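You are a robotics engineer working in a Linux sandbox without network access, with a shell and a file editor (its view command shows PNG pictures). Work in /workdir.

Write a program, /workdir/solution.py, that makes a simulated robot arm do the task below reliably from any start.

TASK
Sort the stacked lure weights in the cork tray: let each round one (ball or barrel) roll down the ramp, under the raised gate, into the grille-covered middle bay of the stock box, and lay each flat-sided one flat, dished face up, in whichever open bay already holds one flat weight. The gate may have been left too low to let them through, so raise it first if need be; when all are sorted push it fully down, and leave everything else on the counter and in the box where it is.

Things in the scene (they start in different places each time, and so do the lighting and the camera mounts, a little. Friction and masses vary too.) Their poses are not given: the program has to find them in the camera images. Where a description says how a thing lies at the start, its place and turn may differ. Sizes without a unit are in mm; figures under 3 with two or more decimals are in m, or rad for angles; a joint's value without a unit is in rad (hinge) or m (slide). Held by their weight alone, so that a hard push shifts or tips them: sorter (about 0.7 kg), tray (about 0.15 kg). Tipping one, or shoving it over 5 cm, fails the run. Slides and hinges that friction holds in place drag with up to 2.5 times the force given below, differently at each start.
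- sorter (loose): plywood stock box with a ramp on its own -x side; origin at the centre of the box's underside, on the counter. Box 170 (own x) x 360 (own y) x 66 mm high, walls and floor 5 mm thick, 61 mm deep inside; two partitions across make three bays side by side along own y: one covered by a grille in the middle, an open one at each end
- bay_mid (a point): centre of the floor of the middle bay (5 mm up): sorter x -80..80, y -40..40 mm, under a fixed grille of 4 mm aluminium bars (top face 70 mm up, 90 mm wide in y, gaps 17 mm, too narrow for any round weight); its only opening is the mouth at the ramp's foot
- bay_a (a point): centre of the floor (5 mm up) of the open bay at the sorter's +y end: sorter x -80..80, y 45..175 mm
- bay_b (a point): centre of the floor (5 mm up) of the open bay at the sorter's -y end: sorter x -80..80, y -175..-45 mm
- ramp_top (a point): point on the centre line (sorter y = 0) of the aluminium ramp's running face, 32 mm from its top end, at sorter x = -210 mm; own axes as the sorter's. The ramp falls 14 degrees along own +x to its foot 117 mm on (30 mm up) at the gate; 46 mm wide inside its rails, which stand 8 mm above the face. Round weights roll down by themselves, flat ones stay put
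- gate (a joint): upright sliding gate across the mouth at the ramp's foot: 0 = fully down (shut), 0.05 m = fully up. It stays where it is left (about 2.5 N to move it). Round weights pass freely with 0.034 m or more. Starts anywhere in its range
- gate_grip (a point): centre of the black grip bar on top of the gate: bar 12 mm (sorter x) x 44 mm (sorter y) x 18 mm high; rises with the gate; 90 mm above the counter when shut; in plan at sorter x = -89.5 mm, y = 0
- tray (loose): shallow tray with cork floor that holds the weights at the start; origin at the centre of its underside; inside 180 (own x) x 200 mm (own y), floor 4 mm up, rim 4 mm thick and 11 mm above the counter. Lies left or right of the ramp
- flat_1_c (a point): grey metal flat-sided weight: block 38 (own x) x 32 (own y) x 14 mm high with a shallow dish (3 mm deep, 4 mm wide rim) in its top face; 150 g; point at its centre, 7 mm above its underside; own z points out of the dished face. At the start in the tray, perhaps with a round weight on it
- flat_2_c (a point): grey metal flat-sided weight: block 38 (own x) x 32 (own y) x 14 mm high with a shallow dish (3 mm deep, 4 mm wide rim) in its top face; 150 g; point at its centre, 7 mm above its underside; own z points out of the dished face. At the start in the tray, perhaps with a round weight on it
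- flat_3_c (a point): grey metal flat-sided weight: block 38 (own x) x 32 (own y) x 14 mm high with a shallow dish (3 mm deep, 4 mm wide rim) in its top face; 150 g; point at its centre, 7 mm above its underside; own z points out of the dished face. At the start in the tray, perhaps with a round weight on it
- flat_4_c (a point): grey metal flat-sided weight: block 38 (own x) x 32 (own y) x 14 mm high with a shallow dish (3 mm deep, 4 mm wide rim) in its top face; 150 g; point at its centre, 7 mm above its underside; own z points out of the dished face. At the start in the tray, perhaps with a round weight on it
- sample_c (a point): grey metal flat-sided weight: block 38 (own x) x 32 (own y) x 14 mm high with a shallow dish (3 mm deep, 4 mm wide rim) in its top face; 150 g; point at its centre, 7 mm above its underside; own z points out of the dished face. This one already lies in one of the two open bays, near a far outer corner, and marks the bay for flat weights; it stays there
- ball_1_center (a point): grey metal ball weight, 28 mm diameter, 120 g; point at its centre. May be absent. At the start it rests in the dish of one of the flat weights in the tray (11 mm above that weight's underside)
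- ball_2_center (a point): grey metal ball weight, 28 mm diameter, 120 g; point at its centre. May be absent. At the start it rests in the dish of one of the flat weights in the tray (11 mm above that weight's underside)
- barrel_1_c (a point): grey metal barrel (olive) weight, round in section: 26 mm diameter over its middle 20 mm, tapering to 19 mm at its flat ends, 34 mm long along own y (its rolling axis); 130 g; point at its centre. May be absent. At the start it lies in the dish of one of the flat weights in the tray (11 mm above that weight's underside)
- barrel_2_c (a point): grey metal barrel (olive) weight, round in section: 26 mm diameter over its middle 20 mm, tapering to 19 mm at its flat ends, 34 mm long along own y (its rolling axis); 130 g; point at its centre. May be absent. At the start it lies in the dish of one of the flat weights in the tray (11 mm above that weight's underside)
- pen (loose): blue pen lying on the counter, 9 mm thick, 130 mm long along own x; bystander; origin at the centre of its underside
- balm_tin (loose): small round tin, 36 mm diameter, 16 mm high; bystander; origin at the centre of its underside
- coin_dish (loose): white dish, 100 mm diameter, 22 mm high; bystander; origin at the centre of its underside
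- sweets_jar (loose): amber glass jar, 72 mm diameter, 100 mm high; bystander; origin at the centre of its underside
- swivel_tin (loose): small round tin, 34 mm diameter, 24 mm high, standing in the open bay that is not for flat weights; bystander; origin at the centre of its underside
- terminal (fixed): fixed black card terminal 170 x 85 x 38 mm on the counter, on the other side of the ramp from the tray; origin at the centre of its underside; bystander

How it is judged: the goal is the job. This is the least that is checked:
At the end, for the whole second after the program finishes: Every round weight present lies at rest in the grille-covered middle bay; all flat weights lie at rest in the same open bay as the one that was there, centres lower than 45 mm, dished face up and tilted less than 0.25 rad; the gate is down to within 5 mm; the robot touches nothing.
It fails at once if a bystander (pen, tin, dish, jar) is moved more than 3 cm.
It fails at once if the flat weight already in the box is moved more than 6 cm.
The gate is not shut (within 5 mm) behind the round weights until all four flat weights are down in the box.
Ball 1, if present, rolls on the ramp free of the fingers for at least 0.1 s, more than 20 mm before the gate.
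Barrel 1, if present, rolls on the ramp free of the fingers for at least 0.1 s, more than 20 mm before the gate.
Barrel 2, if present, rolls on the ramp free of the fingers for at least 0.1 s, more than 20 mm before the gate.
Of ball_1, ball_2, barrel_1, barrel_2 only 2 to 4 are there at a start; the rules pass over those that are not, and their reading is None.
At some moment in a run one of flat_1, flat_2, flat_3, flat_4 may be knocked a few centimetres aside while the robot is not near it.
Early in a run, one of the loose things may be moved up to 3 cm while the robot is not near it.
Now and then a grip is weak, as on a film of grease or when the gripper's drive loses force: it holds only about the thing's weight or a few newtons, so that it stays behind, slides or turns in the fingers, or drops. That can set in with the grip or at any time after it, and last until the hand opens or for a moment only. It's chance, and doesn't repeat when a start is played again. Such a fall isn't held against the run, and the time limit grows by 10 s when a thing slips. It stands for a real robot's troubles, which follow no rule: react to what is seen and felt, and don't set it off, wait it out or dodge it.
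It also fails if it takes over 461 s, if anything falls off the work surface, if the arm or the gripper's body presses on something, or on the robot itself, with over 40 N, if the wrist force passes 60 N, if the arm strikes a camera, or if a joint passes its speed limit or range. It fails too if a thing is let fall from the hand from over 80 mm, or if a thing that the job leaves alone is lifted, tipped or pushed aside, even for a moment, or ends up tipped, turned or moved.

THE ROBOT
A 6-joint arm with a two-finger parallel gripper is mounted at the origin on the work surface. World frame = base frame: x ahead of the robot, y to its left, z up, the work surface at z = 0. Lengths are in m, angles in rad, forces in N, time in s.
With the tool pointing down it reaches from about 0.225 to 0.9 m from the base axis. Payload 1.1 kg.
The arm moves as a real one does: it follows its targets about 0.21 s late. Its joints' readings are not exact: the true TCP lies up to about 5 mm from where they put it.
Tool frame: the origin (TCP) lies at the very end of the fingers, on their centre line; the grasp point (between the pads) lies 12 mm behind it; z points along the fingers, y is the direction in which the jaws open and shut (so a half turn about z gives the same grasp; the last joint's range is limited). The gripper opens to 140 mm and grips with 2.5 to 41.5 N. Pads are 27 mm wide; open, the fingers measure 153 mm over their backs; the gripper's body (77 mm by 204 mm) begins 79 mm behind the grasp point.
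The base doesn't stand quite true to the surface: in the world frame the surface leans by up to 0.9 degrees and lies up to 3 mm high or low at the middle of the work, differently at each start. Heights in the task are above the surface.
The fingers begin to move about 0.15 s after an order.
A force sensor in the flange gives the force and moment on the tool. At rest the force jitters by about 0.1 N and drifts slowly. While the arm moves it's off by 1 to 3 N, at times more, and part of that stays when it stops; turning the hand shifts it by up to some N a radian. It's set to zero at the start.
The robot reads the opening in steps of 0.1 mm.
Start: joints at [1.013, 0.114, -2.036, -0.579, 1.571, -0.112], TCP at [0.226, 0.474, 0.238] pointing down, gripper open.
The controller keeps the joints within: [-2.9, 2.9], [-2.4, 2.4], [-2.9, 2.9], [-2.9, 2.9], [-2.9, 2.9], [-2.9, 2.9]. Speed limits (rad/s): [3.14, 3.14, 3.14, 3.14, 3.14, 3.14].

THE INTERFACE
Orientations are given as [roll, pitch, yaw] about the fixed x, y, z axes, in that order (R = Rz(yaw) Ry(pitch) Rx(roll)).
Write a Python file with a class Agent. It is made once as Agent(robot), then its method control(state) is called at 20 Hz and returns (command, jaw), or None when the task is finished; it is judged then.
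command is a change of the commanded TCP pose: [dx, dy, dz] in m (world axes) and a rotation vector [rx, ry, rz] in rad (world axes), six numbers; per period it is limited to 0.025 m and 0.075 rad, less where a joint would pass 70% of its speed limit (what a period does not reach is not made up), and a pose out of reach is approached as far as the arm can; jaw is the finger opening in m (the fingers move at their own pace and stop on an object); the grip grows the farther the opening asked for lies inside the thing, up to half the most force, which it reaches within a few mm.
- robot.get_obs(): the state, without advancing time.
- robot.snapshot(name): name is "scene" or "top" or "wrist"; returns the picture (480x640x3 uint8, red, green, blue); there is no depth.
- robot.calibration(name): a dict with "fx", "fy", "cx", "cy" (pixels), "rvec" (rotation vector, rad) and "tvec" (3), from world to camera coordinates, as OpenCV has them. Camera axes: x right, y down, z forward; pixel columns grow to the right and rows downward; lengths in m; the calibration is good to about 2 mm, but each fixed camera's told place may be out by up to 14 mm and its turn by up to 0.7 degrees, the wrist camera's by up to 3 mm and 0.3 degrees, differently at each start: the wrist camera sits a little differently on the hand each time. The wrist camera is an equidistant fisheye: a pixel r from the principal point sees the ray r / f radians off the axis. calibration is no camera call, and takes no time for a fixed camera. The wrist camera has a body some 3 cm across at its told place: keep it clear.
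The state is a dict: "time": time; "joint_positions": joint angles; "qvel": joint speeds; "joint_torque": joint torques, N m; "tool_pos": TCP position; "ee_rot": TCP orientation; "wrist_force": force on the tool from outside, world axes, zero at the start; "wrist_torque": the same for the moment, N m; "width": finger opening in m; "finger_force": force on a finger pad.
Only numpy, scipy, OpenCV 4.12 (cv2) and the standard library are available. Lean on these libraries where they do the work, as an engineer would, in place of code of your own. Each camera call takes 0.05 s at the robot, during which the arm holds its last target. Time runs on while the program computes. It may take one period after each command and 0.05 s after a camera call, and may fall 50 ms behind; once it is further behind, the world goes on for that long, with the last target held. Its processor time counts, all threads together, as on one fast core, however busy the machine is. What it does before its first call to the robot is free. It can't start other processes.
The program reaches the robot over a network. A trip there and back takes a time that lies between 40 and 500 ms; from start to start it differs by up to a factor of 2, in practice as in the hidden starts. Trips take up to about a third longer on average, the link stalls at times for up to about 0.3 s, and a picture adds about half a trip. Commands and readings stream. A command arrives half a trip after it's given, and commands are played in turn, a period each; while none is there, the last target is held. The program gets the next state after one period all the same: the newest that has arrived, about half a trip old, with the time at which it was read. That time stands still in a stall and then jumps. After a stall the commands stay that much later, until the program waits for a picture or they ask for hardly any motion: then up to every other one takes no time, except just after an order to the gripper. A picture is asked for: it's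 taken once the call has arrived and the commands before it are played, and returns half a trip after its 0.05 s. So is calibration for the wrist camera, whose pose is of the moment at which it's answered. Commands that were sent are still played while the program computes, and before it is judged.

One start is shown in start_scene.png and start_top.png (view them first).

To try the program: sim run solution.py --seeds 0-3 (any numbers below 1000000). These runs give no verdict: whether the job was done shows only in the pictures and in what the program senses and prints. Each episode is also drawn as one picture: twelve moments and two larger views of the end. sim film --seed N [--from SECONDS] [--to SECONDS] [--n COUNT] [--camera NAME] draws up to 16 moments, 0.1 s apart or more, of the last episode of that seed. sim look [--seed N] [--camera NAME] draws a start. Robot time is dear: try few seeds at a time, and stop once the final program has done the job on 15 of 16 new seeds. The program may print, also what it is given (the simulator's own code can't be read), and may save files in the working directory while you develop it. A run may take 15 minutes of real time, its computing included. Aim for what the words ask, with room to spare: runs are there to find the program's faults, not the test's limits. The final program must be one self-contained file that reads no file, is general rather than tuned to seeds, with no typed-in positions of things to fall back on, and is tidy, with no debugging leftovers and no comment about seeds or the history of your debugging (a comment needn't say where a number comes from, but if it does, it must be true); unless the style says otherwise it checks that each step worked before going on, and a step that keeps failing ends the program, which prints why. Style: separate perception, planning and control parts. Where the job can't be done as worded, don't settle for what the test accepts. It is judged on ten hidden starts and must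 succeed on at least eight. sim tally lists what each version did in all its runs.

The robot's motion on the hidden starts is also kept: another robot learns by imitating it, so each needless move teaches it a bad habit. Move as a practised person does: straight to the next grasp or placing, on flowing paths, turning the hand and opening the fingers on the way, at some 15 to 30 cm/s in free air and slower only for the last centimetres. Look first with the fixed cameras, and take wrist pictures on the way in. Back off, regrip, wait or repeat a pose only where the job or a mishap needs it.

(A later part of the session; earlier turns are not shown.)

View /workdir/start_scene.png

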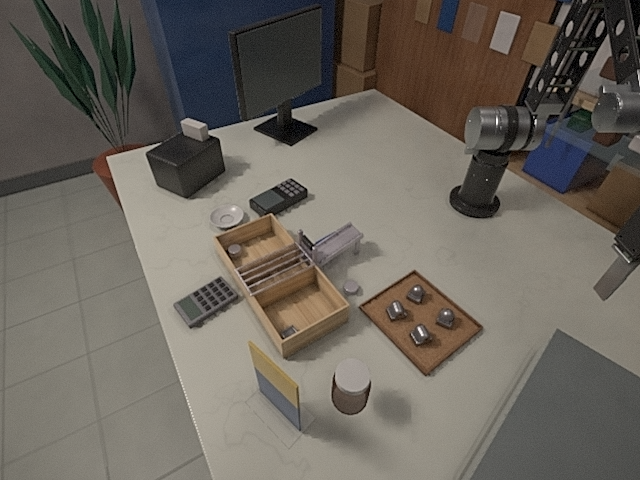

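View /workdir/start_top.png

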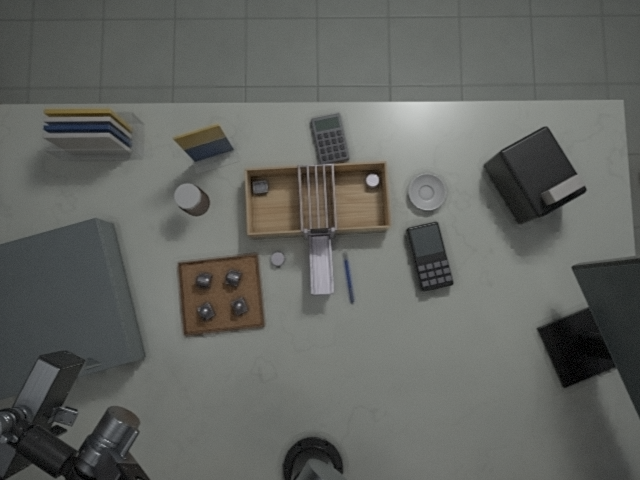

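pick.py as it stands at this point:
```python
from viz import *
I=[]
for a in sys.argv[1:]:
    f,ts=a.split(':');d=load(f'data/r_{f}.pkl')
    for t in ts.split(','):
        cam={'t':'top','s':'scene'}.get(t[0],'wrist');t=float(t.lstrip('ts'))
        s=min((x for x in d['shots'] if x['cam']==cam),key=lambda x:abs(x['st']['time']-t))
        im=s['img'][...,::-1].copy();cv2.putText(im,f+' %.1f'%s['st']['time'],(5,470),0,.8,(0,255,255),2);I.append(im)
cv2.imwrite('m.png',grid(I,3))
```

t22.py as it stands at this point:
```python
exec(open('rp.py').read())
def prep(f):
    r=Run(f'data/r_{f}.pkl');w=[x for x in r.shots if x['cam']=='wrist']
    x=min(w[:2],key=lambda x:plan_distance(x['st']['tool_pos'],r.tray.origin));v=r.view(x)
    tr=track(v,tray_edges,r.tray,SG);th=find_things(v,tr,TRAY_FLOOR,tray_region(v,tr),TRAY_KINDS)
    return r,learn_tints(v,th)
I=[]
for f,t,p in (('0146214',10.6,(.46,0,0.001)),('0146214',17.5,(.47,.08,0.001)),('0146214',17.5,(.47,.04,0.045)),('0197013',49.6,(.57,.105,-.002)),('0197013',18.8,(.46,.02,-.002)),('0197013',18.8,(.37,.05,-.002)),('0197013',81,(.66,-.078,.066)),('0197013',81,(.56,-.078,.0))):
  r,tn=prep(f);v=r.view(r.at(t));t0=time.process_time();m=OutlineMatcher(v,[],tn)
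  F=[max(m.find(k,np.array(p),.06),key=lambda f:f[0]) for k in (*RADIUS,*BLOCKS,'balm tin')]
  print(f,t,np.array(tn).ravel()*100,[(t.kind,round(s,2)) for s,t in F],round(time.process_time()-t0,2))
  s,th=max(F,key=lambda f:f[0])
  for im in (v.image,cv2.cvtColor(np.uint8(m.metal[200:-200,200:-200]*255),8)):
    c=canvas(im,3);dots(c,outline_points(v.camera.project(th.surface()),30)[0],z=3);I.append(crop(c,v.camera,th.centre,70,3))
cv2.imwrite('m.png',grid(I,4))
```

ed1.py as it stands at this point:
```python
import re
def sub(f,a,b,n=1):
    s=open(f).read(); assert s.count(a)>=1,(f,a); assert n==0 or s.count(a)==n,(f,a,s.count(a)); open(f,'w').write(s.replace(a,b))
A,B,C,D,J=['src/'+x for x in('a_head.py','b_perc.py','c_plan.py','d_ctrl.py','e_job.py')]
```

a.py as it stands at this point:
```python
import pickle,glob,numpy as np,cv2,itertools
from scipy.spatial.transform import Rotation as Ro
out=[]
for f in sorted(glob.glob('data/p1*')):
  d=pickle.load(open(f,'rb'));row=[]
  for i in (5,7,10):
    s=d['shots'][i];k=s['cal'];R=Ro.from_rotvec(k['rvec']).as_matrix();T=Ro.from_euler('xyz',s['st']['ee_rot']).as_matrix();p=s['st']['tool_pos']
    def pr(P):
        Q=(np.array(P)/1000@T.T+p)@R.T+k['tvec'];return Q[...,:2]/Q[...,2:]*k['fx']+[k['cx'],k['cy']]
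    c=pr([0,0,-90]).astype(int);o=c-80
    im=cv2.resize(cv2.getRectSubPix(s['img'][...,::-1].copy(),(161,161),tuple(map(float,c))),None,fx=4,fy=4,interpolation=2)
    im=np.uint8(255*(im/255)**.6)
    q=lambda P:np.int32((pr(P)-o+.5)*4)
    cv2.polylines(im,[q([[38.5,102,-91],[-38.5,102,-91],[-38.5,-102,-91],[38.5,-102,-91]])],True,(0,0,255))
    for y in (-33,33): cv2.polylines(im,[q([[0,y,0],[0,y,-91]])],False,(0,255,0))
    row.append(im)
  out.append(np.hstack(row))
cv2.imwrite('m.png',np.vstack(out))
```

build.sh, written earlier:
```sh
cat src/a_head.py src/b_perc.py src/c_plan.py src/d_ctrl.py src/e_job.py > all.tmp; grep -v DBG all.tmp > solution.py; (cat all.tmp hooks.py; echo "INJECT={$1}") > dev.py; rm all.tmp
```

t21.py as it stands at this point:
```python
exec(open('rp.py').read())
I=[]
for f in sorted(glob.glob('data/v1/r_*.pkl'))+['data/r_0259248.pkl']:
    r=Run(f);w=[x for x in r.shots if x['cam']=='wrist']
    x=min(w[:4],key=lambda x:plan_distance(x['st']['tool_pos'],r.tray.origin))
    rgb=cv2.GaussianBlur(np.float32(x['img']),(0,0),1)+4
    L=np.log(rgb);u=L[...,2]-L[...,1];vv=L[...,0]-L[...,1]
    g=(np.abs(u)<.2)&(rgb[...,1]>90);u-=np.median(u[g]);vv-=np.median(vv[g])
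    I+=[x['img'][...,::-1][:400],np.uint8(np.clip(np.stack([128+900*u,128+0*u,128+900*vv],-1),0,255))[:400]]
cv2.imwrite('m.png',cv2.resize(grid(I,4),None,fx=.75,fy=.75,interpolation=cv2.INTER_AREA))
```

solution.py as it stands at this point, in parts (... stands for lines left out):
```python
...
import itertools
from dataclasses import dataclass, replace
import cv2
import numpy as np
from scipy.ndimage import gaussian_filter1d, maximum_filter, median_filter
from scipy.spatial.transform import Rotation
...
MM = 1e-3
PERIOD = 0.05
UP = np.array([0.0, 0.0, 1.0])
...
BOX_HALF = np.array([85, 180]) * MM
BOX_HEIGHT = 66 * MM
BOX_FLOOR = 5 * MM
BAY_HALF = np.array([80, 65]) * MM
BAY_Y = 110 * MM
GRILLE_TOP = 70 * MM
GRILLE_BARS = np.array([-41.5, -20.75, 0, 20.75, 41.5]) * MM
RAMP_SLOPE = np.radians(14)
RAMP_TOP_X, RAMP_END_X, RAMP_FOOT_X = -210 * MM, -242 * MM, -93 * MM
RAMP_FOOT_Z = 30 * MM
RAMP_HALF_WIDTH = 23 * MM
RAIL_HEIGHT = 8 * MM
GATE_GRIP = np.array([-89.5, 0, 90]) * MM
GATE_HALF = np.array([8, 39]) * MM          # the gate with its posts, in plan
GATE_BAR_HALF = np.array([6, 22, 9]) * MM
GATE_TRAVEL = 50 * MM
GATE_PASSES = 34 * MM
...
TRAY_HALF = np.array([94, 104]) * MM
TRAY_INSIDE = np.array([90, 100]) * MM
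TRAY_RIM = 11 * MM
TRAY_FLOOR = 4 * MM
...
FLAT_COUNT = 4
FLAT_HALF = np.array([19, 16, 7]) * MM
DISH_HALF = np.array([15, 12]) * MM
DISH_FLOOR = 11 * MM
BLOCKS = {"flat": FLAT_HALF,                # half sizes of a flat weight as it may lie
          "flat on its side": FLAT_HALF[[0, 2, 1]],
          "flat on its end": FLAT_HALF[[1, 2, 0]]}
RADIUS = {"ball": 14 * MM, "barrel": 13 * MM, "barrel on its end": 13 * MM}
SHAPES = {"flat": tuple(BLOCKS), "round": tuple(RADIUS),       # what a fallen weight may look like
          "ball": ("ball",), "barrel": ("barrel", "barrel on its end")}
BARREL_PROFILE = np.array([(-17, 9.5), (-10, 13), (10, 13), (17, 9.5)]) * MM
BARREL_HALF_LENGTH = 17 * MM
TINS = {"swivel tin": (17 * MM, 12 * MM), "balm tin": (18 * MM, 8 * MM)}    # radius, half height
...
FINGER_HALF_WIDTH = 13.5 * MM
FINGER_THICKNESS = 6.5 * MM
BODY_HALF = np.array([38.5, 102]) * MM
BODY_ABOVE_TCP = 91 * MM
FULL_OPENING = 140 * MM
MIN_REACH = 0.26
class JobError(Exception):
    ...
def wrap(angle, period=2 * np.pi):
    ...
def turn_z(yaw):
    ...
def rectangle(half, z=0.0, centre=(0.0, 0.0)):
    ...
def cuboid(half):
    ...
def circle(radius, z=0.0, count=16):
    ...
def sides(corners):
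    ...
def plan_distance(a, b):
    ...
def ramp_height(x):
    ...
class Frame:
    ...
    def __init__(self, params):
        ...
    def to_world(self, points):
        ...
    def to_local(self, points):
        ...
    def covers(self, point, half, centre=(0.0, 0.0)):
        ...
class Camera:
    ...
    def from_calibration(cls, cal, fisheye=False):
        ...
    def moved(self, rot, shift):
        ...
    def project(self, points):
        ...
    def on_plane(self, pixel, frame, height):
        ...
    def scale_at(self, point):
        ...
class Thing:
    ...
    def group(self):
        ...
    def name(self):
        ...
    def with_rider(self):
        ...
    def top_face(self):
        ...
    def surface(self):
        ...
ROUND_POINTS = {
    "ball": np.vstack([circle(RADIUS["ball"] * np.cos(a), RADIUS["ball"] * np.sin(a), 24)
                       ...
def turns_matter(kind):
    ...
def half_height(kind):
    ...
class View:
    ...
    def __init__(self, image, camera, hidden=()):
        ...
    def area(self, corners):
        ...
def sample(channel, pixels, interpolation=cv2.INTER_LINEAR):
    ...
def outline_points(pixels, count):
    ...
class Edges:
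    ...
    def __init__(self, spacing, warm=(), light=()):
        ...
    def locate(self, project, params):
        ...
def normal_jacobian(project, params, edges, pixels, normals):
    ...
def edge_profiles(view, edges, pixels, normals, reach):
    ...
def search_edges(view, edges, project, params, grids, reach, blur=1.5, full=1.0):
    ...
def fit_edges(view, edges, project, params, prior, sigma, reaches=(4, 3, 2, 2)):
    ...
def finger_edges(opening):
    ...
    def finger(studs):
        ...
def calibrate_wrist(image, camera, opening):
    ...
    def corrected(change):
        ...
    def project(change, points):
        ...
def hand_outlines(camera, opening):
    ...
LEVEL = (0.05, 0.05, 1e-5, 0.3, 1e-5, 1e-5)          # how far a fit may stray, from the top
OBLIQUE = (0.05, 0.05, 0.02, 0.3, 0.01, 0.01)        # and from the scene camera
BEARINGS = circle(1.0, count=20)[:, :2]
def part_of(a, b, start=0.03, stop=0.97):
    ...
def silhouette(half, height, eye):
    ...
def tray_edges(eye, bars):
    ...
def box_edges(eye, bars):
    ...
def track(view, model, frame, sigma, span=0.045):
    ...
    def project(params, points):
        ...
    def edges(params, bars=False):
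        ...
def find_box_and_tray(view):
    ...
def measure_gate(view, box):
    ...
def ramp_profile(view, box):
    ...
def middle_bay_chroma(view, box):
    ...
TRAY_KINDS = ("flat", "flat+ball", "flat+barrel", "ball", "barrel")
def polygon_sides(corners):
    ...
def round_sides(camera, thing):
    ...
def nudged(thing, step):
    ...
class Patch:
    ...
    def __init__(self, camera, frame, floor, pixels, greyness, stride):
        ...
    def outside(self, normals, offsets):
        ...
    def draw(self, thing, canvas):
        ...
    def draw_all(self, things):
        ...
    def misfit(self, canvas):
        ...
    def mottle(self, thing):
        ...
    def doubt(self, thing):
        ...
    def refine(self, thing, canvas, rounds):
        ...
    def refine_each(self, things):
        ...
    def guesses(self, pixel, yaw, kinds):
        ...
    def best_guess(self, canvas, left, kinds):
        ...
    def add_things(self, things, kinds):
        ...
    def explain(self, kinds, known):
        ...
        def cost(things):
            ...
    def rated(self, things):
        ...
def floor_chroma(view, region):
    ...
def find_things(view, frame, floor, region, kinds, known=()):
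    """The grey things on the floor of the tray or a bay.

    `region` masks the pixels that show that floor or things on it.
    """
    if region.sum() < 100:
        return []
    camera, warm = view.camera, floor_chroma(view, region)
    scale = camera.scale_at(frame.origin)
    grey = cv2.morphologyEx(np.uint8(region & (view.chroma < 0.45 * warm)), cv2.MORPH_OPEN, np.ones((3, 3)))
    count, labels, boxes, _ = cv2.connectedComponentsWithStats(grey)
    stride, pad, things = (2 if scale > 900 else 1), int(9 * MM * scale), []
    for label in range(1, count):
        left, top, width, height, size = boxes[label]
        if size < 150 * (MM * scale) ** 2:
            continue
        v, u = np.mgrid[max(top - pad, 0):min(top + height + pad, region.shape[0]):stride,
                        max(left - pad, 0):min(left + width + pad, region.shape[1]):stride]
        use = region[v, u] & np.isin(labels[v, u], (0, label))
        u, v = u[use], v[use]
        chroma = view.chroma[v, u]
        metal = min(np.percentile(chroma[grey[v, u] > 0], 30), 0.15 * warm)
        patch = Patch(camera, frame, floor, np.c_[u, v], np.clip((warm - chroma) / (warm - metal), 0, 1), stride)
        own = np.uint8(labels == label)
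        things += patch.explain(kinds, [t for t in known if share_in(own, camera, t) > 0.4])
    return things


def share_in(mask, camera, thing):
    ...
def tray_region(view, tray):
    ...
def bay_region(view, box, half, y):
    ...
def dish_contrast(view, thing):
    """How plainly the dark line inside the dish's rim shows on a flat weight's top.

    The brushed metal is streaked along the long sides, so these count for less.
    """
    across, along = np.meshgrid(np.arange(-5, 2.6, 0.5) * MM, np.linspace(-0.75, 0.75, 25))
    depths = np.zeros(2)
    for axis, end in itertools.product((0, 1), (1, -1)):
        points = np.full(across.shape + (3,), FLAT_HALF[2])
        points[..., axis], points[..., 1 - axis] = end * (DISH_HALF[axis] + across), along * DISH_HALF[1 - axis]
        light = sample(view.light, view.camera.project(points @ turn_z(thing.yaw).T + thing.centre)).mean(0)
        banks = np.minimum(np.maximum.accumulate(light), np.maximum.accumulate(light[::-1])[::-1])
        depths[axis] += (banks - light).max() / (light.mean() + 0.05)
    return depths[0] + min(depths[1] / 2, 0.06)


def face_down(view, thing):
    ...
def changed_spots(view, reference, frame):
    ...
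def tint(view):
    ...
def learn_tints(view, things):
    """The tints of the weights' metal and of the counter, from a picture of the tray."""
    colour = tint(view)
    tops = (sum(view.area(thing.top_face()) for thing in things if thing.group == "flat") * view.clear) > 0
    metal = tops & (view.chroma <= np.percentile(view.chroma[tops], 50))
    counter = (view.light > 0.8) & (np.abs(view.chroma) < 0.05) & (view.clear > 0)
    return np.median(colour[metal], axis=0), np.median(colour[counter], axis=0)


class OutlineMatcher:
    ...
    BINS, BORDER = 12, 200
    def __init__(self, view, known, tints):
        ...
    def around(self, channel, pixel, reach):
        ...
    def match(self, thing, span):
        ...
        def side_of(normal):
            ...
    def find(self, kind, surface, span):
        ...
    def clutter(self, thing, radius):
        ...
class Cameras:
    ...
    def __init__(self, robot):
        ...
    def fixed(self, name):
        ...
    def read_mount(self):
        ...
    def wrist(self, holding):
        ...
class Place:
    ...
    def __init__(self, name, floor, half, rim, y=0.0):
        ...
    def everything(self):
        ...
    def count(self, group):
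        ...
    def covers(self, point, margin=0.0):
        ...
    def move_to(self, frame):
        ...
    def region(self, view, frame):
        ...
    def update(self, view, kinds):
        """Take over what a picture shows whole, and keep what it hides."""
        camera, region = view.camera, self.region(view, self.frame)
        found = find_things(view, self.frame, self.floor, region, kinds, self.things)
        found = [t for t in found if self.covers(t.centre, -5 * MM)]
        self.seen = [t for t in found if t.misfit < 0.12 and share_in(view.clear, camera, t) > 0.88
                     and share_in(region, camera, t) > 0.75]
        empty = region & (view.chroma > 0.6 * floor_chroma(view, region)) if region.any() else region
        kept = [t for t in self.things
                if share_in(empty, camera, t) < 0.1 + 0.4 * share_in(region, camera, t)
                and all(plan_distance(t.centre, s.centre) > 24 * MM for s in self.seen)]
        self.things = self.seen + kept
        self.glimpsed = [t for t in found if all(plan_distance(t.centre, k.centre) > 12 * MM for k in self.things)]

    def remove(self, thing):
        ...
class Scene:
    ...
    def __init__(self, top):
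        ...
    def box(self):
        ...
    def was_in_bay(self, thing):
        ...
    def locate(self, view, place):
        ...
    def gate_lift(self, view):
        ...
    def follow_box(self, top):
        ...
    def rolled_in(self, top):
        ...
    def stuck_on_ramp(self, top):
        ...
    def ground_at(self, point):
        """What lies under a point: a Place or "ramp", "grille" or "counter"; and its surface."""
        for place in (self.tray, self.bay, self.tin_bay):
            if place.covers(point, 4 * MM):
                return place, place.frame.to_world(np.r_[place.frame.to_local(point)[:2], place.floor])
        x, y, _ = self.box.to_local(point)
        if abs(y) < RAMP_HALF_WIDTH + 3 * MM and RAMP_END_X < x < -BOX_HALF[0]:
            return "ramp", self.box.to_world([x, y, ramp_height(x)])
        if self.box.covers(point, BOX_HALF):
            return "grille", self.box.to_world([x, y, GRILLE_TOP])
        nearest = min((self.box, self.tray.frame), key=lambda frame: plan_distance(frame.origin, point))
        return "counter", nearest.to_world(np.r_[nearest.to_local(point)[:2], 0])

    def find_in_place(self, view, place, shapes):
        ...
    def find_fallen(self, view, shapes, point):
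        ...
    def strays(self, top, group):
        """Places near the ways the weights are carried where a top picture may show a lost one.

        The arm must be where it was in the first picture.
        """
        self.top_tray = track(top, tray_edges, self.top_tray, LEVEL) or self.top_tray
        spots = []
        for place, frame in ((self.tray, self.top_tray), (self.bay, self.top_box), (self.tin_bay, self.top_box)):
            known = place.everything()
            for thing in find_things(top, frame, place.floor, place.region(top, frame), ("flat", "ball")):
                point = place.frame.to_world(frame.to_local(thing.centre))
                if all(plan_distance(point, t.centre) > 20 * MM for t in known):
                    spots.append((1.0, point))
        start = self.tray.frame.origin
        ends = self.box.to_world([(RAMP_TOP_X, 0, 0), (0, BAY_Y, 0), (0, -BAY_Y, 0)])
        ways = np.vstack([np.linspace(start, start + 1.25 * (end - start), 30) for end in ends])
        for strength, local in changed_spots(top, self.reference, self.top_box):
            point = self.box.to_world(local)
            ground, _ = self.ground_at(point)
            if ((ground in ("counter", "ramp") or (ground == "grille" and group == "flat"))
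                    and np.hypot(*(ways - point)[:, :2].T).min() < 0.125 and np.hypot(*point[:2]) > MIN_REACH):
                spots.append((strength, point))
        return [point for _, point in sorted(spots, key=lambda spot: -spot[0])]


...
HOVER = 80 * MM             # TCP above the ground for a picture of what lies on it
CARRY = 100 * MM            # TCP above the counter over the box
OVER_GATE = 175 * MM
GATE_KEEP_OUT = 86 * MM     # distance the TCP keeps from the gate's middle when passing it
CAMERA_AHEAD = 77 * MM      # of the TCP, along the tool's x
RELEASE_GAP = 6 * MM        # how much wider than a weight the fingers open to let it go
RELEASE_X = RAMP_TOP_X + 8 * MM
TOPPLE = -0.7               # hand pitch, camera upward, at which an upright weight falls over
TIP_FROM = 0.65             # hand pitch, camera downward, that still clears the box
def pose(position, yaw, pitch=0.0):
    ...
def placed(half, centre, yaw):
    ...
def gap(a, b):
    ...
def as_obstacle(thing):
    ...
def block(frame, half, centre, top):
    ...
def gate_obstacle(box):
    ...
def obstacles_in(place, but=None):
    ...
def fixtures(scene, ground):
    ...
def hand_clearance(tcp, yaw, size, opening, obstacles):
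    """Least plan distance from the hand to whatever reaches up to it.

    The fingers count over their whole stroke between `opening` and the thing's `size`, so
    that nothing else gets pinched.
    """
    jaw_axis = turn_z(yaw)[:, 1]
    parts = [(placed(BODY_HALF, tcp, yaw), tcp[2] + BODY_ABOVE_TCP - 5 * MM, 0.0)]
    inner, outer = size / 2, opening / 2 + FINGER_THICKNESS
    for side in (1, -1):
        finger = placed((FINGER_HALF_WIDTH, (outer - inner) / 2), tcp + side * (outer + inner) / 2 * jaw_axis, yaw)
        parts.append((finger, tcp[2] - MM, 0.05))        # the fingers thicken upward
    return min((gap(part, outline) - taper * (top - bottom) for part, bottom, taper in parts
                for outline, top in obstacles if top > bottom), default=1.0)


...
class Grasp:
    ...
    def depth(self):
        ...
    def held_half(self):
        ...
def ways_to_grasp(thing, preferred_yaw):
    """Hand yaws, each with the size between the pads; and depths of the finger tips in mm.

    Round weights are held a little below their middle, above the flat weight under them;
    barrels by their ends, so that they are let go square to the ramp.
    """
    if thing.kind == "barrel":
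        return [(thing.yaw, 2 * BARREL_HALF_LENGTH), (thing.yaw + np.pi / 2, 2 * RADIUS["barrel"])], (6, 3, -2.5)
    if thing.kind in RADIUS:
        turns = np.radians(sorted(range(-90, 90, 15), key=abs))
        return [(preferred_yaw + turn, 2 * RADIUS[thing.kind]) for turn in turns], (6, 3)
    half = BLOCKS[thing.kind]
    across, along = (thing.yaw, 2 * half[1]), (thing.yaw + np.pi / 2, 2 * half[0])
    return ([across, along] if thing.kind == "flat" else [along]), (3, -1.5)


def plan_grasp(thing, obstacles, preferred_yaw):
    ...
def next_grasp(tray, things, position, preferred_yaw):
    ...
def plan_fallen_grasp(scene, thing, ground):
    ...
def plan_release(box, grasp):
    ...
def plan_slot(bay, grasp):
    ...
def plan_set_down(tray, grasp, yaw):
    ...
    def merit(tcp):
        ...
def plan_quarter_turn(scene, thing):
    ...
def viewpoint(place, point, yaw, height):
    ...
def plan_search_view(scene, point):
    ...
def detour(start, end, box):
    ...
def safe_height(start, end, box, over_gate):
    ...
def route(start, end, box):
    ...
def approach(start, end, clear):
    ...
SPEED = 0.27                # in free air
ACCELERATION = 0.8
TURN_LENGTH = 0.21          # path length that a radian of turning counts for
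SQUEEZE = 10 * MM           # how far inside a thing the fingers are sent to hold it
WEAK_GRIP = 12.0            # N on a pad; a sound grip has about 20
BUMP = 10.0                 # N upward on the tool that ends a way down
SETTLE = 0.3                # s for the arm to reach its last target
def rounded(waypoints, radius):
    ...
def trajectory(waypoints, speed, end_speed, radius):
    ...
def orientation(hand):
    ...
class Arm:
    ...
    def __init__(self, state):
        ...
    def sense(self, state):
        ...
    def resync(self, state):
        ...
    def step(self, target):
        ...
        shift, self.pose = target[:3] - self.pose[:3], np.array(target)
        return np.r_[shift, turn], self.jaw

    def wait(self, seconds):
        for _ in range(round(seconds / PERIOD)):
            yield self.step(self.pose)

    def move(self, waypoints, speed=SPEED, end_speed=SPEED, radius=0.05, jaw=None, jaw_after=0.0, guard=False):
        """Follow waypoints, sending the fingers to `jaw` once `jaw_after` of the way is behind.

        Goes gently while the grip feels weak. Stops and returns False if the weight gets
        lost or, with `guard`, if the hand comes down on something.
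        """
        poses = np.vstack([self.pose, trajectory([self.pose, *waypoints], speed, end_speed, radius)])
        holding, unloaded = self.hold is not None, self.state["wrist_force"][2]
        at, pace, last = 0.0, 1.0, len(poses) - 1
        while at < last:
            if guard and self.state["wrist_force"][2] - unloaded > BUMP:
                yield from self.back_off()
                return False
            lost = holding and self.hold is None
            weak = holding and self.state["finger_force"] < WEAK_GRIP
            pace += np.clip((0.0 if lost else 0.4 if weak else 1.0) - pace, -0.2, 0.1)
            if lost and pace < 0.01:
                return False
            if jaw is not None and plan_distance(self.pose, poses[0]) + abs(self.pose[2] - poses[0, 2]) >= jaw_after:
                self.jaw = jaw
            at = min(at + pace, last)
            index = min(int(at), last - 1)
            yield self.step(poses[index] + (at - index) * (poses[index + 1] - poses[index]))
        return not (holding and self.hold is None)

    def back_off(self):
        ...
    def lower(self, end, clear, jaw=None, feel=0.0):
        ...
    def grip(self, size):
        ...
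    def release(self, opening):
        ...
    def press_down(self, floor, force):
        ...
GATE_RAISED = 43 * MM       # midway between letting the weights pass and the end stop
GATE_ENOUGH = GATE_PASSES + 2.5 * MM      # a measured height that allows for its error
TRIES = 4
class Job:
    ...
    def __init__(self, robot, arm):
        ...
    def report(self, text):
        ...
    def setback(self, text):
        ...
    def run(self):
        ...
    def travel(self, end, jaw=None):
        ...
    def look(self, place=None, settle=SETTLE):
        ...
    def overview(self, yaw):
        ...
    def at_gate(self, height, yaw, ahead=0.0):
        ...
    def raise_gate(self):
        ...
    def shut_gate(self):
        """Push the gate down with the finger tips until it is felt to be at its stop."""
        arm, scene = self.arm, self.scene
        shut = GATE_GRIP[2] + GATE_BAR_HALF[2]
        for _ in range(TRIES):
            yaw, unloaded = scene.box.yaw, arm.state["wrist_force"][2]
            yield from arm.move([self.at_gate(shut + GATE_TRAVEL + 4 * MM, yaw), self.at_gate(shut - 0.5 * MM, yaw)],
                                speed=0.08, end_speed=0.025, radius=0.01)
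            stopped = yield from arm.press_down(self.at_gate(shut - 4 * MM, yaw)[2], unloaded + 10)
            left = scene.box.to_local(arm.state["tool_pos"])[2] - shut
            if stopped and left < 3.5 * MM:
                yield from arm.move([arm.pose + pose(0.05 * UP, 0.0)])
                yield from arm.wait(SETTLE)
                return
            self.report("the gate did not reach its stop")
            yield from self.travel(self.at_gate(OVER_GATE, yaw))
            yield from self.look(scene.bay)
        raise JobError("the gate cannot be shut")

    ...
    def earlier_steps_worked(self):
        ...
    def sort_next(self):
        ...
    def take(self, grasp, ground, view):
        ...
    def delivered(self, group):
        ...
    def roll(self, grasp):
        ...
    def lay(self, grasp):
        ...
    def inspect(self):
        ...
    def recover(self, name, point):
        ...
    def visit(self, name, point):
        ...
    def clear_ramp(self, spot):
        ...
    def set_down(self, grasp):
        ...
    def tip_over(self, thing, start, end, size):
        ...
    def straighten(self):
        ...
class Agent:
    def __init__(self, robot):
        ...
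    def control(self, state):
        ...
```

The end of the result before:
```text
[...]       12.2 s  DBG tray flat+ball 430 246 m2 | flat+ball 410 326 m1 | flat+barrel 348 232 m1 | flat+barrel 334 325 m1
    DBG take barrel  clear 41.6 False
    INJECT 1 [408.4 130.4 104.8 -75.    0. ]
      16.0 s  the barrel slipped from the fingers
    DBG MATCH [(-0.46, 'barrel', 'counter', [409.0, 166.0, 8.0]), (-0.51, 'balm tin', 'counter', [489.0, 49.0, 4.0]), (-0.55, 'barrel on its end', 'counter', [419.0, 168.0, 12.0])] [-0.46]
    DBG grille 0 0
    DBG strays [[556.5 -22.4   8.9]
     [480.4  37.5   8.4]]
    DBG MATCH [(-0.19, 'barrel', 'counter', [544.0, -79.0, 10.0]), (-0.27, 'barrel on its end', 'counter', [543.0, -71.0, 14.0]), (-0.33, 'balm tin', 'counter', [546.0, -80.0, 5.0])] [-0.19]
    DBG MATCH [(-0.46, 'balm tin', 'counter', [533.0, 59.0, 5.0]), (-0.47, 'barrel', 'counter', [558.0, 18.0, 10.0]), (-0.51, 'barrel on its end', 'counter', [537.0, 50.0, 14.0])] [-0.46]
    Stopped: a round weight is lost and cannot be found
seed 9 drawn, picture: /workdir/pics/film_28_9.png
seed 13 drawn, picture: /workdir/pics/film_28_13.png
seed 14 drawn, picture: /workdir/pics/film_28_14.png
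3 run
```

```bash
cd /workdir && python3 pick.py 0053555:t0,18,t22 0384963:17.5,t21,29
```

View /workdir/m.png

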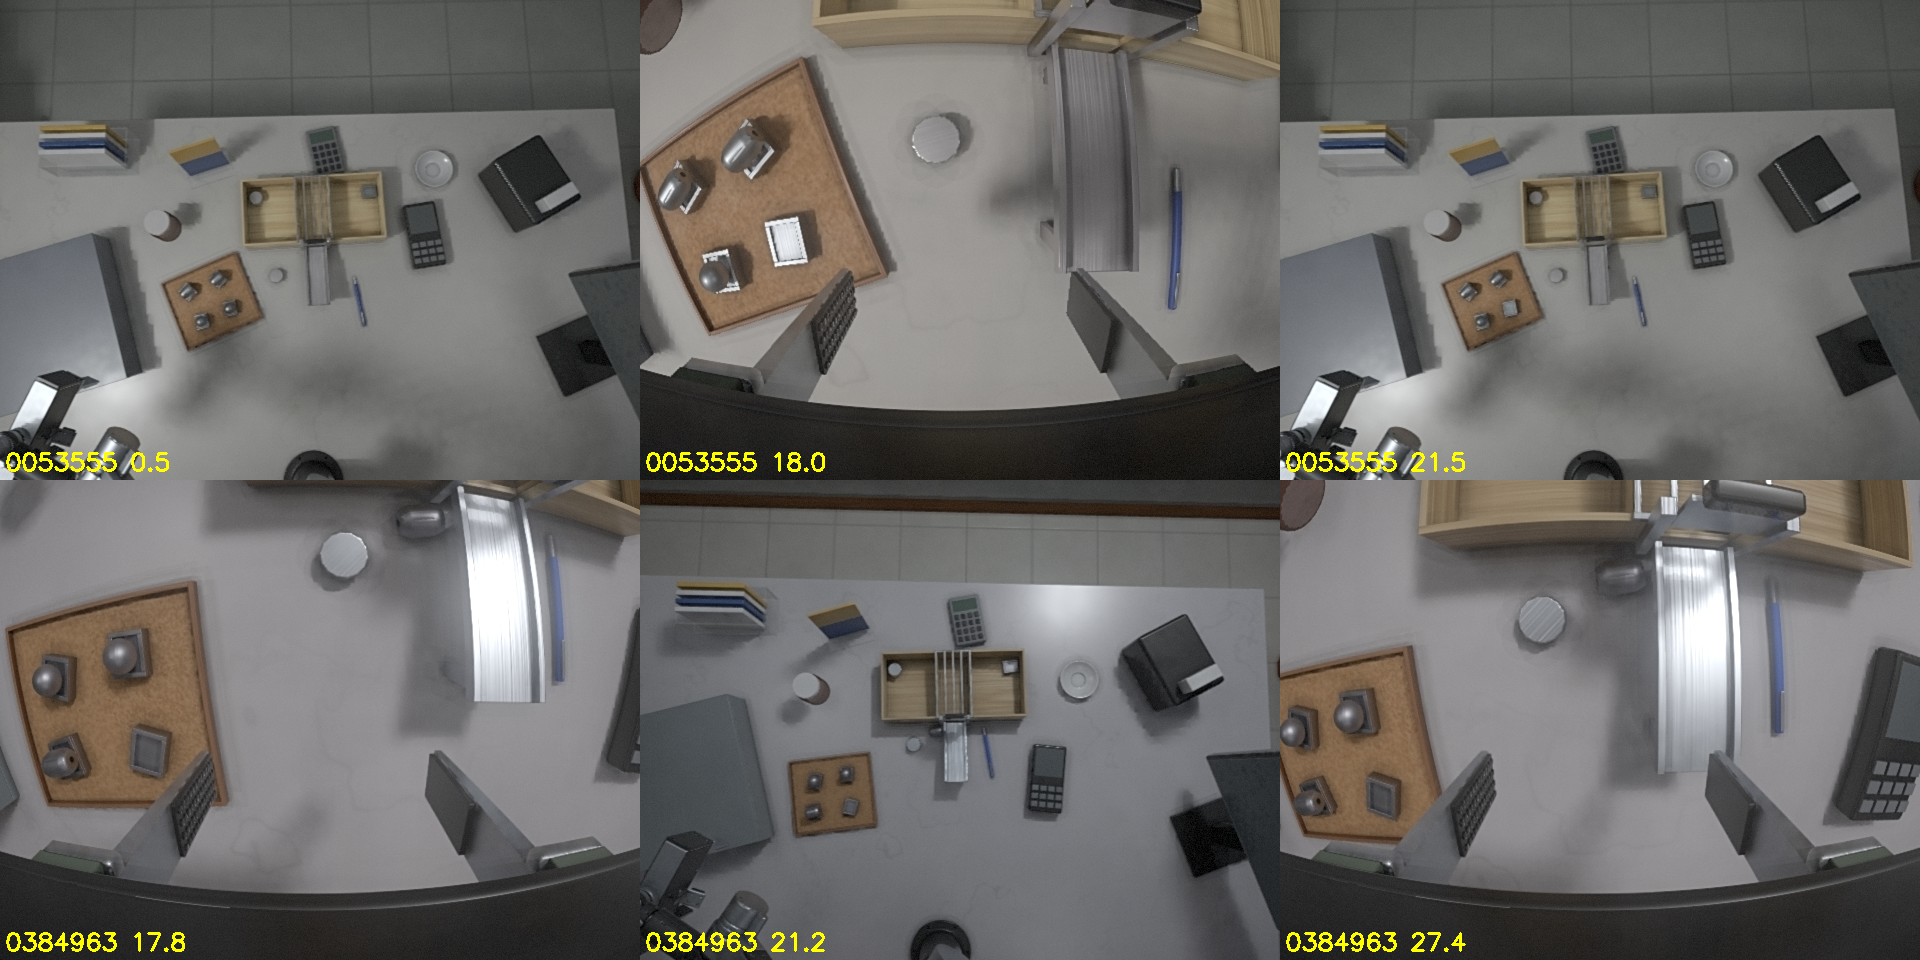

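```bash
cd /workdir && sed -i "s/^for f,t,p in .*/for f,t,p in (('0384963',27.4,(.55,.02,-.004)),('0384963',27.4,(.50,.10,-.004)),('0384963',17.8,(.55,.02,-.004)),('0071415',46,(.55,.02,-.004))):/" t22.py; python3 t22.py
```

View /workdir/m.png

```text
0384963 27.4 [3.64 1.63 1.42 1.38] [('ball', 0.2), ('barrel', 0.23), ('barrel on its end', 0.19), ('flat', 0.27), ('flat on its side', 0.31), ('flat on its end', 0.3), ('balm tin', 0.23)] 1.19
0384963 27.4 [3.64 1.63 1.42 1.38] [('ball', 0.19), ('barrel', 0.23), ('barrel on its end', 0.2), ('flat', 0.25), ('flat on its side', 0.34), ('flat on its end', 0.34), ('balm tin', 0.18)] 1.31
0384963 17.8 [3.64 1.63 1.42 1.38] [('ball', 0.21), ('barrel', 0.24), ('barrel on its end', 0.19), ('flat', 0.25), ('flat on its side', 0.29), ('flat on its end', 0.29), ('balm tin', 0.18)] 1.08
0071415 46 [-0.59 -1.87  0.91 -1.78] [('ball', 0.3), ('barrel', 0.39), ('barrel on its end', 0.32), ('flat', 0.35), ('flat on its side', 0.41), ('flat on its end', 0.44), ('balm tin', 0.28)] 0.89
```

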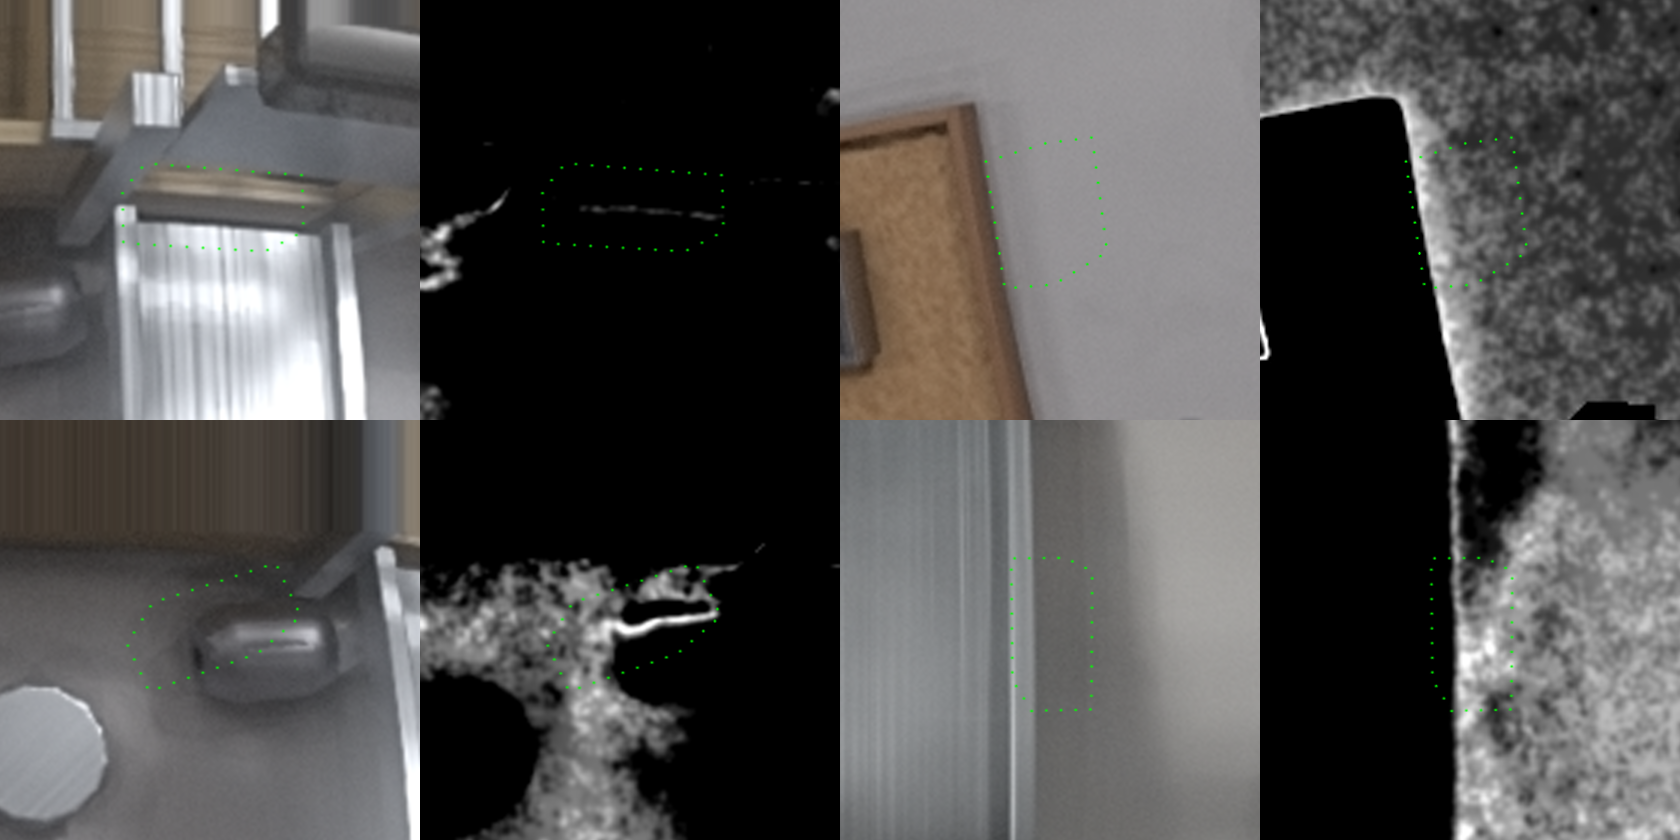

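```bash
cd /workdir && cat > t25.py <<'E'
exec(open('rp.py').read())
for f in sorted(glob.glob('data/v1/r_*.pkl'))+['data/r_0259248.pkl','data/r_0071415.pkl','data/r_0384963.pkl']:
    r=Run(f);w=[x for x in r.shots if x['cam']=='wrist' and r.tray.covers(x['st']['tool_pos'],TRAY_HALF+.05)]
    o=[]
    for x,bare in ((w[0],0),(w[min(4,len(w)-1)],1)):
        v=r.view(x);tr=track(v,tray_edges,r.tray,SG);th=[t for t in find_things(v,tr,TRAY_FLOOR,tray_region(v,tr),TRAY_KINDS) if t.group=='flat' and bool(t.rider)!=bare]
        if not th: continue
        c=tint(v);tops=(sum(v.area(t.top_face()) for t in th)*v.clear)>0
        for q in ((50,25,12) if not bare else (50,25)): o.append(np.median(c[tops&(v.chroma<=np.percentile(v.chroma[tops],q))],0)*100)
    print(f[-11:],*[a.round(1) for a in o],'counter',(learn_tints(v,th)[1]*100).round(1) if th else '')
E
python3 t25.py
```

```text
0053555.pkl [ 2.4 -0.8] [0.7 0.4] [-0.1  1. ] [-1.2  1.5] [-1.6  1.6] counter [ 1.6 -2.1]
0084051.pkl [0.3 2.7] [-0.3  3.2] [-0.5  3.5] [-0.7  3.2] [-0.7  3.3] counter [2.6 0.4]
0146214.pkl [4.3 5.8] [3.1 6.4] [2.5 6.6] [2.6 7.3] [2.7 7.5] counter [ 0.8 -2.7]
0197013.pkl [5.3 4.5] [4.  5.4] [3.7 5.8] [3.4 5.9] [3.5 6.2] counter [ 1.8 -1.3]
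0287147.pkl [-1.  -0.1] [-1.7  0.5] [-1.9  0.7] [-2.2  0.9] [-2.4  1. ] counter [ 0.7 -0.5]
0478325.pkl [4.6 4.5] [3.9 4.9] [3.8 5.1] [3.6 5.2] [3.6 5.4] counter [1.5 0. ]
0479422.pkl [0.6 2.9] [-0.3  3.7] [-0.6  3.9] [-0.7  4.3] [-0.8  4.5] counter [-0.7 -2.1]
0598287.pkl [-0.6  5.2] [-1.3  5.7] [-1.5  5.9] [-1.6  5.5] [-1.7  5.9] counter [ 2.8 -0.7]
0259248.pkl [-1.7 -0.1] [-2.5  0.4] [-2.8  0.5] [-2.9  0.7] [-3.   0.7] counter [1.4 0.7]
0071415.pkl [-0.6 -1.9] [-1.4 -1.2] [-1.8 -0.9] [-2.1 -0.7] [-2.1 -0.7] counter [ 0.9 -1.8]
0384963.pkl [3.6 1.6] [2.1 2.7] [1.1 3.1] counter
```

```bash
cd /workdir && cat > ed8.py <<'E'
from ed1 import *
sub(B,'''    """The tints of the weights' metal and of the counter, from a picture of the tray."""''','''    """The tints of the weights' metal, where it mirrors no cork, and of the counter."""''')
sub(B,'view.chroma[tops], 50)','view.chroma[tops], 12)')
sub(B,'''        patch = Patch(camera, frame, floor, np.c_[u, v], np.clip((warm - chroma) / (warm - metal), 0, 1), stride)
''','''        greyness = np.clip((warm - chroma) / (warm - metal), 0, 1)
        patch = Patch(camera, frame, floor, np.c_[u, v], greyness, stride)
''')
sub(B,'''        points[..., axis], points[..., 1 - axis] = end * (DISH_HALF[axis] + across), along * DISH_HALF[1 - axis]
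''','''        points[..., axis] = end * (DISH_HALF[axis] + across)
        points[..., 1 - axis] = along * DISH_HALF[1 - axis]
''')
sub(B,'''        self.glimpsed = [t for t in found if all(''','''        self.glimpsed = [t for t in found
                         if all(''')
sub(B,'''        for place, frame in ((self.tray, self.top_tray), (self.bay, self.top_box), (self.tin_bay, self.top_box)):
            known = place.everything()
''','''        for place in (self.tray, self.bay, self.tin_bay):
            frame, known = self.top_tray if place is self.tray else self.top_box, place.everything()
''')
sub(B,'''            if ((ground in ("counter", "ramp") or (ground == "grille" and group == "flat"))
                    and np.hypot(*(ways - point)[:, :2].T).min() < 0.125 and np.hypot(*point[:2]) > MIN_REACH):
''','''            near = np.hypot(*(ways - point)[:, :2].T).min() < 0.125 and np.hypot(*point[:2]) > MIN_REACH
            if near and (ground in ("counter", "ramp") or (ground == "grille" and group == "flat")):
''')
sub(C,'''        finger = placed((FINGER_HALF_WIDTH, (outer - inner) / 2), tcp + side * (outer + inner) / 2 * jaw_axis, yaw)
''','''        middle = tcp + side * (outer + inner) / 2 * jaw_axis
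        finger = placed((FINGER_HALF_WIDTH, (outer - inner) / 2), middle, yaw)
''')
sub(C,'''        return [(thing.yaw, 2 * BARREL_HALF_LENGTH), (thing.yaw + np.pi / 2, 2 * RADIUS["barrel"])], (6, 3, -2.5)
''','''        ways = [(thing.yaw, 2 * BARREL_HALF_LENGTH), (thing.yaw + np.pi / 2, 2 * RADIUS["barrel"])]
        return ways, (6, 3, -2.5)
''')
sub(D,'radius=0.05, jaw=None, jaw_after=0.0, guard=False):','radius=0.05,\n             jaw=None, jaw_after=0.0, guard=False):')
sub(D,'''            if jaw is not None and plan_distance(self.pose, poses[0]) + abs(self.pose[2] - poses[0, 2]) >= jaw_after:
''','''            behind = plan_distance(self.pose, poses[0]) + abs(self.pose[2] - poses[0, 2])
            if jaw is not None and behind >= jaw_after:
''')
sub(J,'''            yield from arm.move([self.at_gate(shut + GATE_TRAVEL + 4 * MM, yaw), self.at_gate(shut - 0.5 * MM, yaw)],
                                speed=0.08, end_speed=0.025, radius=0.01)
''','''            stroke = [self.at_gate(shut + lift, yaw) for lift in (GATE_TRAVEL + 4 * MM, -0.5 * MM)]
            yield from arm.move(stroke, speed=0.08, end_speed=0.025, radius=0.01)
''')
E
python3 ed8.py; sh build.sh "5:.21,7:.3"; sim run dev.py --seeds 9,14 > o.txt; grep -v "DBG ramp" o.txt
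```

```text
seed 9: ran (63.26 s, 3.3 s of it while the program computed)
  peaks (forces smoothed over 0.04 s; joint_speed as a share of its limit): {'wrist_N': 5.19, 'joint_speed': 0.39}
  printed:
    DBG gate 0.004
    data/r_0053555.pkl
       5.9 s  DBG bay [672.4 -17.6  -5.5  42.1   0.8  10.1] moved [-16.4  -8.   -5.5   8.4]
    DBG gate 0.004
    DBG gate now 0.043
      12.4 s  DBG tray flat+barrel 472 309 m1 | flat+barrel 503 232 m1 | flat+ball 397 272 m1 | flat+ball 428 201 m1
    DBG take ball  clear 32.0 False
    DBG grille 450 450
      21.9 s  DBG tray flat+barrel 473 309 m1 | flat+barrel 503 232 m1 | flat+ball 397 272 m2 | flat 428 200? m1
    DBG take barrel  clear 27.7 False
    DBG grille 1068 617
      31.1 s  DBG tray flat 503 232 m0 | flat+barrel 473 309 m1 | flat 428 200 m0 | flat+ball 397 272 m1
    DBG take ball  clear 41.5 False
    DBG grille 1586 518
      40.5 s  DBG tray flat+barrel 473 308 m1 | flat 504 231 m0 | flat 428 200? m0 | flat 397 272? m1
    DBG take barrel  clear 1000.0 False
      43.1 s  the barrel slipped from the fingers
    DBG found barrel [471.5 308.7  24.7] 0.0 tray
    DBG take barrel  clear 195.7 False
    INJECT 5 [504.   90.3 110.1 312.    0. ]
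      49.7 s  the barrel slipped from the fingers
    DBG MATCH [(0.0, 'balm tin', 'counter', [506.0, 83.0, 5.0]), (-0.02, 'barrel on its end', 'counter', [541.0, 9.0, 14.0]), (-0.21, 'barrel', 'counter', [505.0, 83.0, 10.0])] [0.0]
    DBG grille 1573 -13
    DBG strays [[432.6 333.9   8.2]
     [545.1  13.5   9.2]]
    DBG MATCH [(-0.51, 'barrel', 'tray', [489.0, 351.0, 13.0]), (-0.57, 'barrel on its end', 'tray', [488.0, 355.0, 17.0])] [-0.51]
    DBG MATCH [(0.14, 'balm tin', 'counter', [507.0, 82.0, 5.0]), (-0.16, 'barrel on its end', 'counter', [542.0, 6.0, 14.0]), (-0.16, 'barrel', 'counter', [508.0, 83.0, 10.0])] [0.14]
    Stopped: a round weight is lost and cannot be found
seed 14: ran (126.0 s, 2.9 s of it while the program computed)
  peaks (forces smoothed over 0.04 s; joint_speed as a share of its limit): {'wrist_N': 11.21, 'joint_speed': 0.61}
  printed:
    DBG gate 0.009000000000000001
    data/r_0384963.pkl
       5.4 s  DBG bay [658.6 -20.8  -2.8  51.6  -3.3  -3.1] moved [ -0.3 -15.8  -2.8  -6.2]
    DBG gate 0.0
    DBG gate now 0.047
      12.2 s  DBG tray [379.2 281.8  -5.4 141.2  -3.7  -2.5] moved [ 3.2  3.7 -0.8 -2.6]
      12.2 s  DBG tray flat+ball 430 246 m2 | flat+ball 410 326 m1 | flat+barrel 348 232 m1 | flat+barrel 334 325 m1
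    DBG take barrel  clear 41.6 False
    DBG grille 886 886
      21.2 s  DBG tray flat+ball 430 246 m2 | flat+ball 410 326 m1 | flat 347 233 m0 | flat+barrel 333 325? m1
    DBG take ball  clear 36.9 False
    DBG grille 1165 279
      30.1 s  DBG tray flat 431 246 m0 | flat+ball 411 326 m1 | flat 348 233 m0 | flat+barrel 334 325 m1
    DBG take ball  clear 45.0 False
    DBG grille 2141 976
      39.3 s  DBG tray flat 410 326 m0 | flat 430 246 m0 | flat+barrel 334 325 m1 | flat 348 233 m0
    DBG take barrel  clear 1000.0 False
    DBG grille 3116 976
      48.3 s  DBG tray flat 430 247 m0 | flat 410 326 m0 | flat 347 233 m0 | flat 333 325? m1
    DBG take flat dish 0.21 clear 27.8 False
    INJECT 5 [578.7  90.9  97.5  81.4   0. ]
      52.1 s  the flat slipped from the fingers
    DBG found flat [621.5  87.4   9.1] 0.0049589467234909534 bay
    DBG take flat dish 0.01 clear 17.1 False
      61.0 s  set the flat down in the tray for a better grasp
    DBG found flat [405.1 245.4   6.4] 0.003277408191934228 tray
    DBG take flat dish 0.01 clear 29.4 False
      70.6 s  tipped a flat weight that lay face down
    DBG found flat on its end [409.1 258.2  18. ] 0.00628873985260725 tray
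    DBG take flat on its end  clear 149.0 False
      76.7 s  set the flat on its end down in the tray for a better grasp
    DBG found flat [359.6 251.2   6. ] 0.002231601160019636 tray
    DBG take flat dish 0.36 clear 8.4 False
      85.0 s  DBG bay [  50.1 -148.9] m1
      90.4 s  DBG tray flat 410 326 m0 | flat 333 325 m0 | flat 315 264? m0
    DBG take flat dish 0.22 clear 28.5 False
      95.6 s  DBG bay [ 55.9 -81. ] m1 | [  50.1 -149. ] m1
     101.0 s  DBG tray flat 333 325 m0 | flat 315 264 m0
    DBG take flat dish 0.20 clear 2.6 False
     106.3 s  DBG bay [ 55.5 -80.7] m1 | [  50.4 -149. ] m1 | [ 12.3 -80.8] m0
     111.6 s  DBG tray flat 333 325 m0
    DBG take flat dish 0.24 clear 19.2 False
     117.1 s  DBG bay [ 55.4 -80.9] m1 | [  50.1 -149.1] m1 | [ 11.8 -80.8] m0 | [-30.1 -79.5] m1
     121.2 s  DBG bay [ 56.1 -81.3] m1 d0.33 | [ 12.2 -81.1] m1 d0.45 | [-29.3 -79.2] m0 d0.31 | [  51.2 -148.6] m1 d0.24 | [ -25.2 -128.4] m0 d0.25
     123.5 s  DBG push True 0.7
     124.4 s  sorted, gate shut
seed 9 drawn, picture: /workdir/pics/film_30_9.png
seed 14 drawn, picture: /workdir/pics/film_30_14.png
2 run
```

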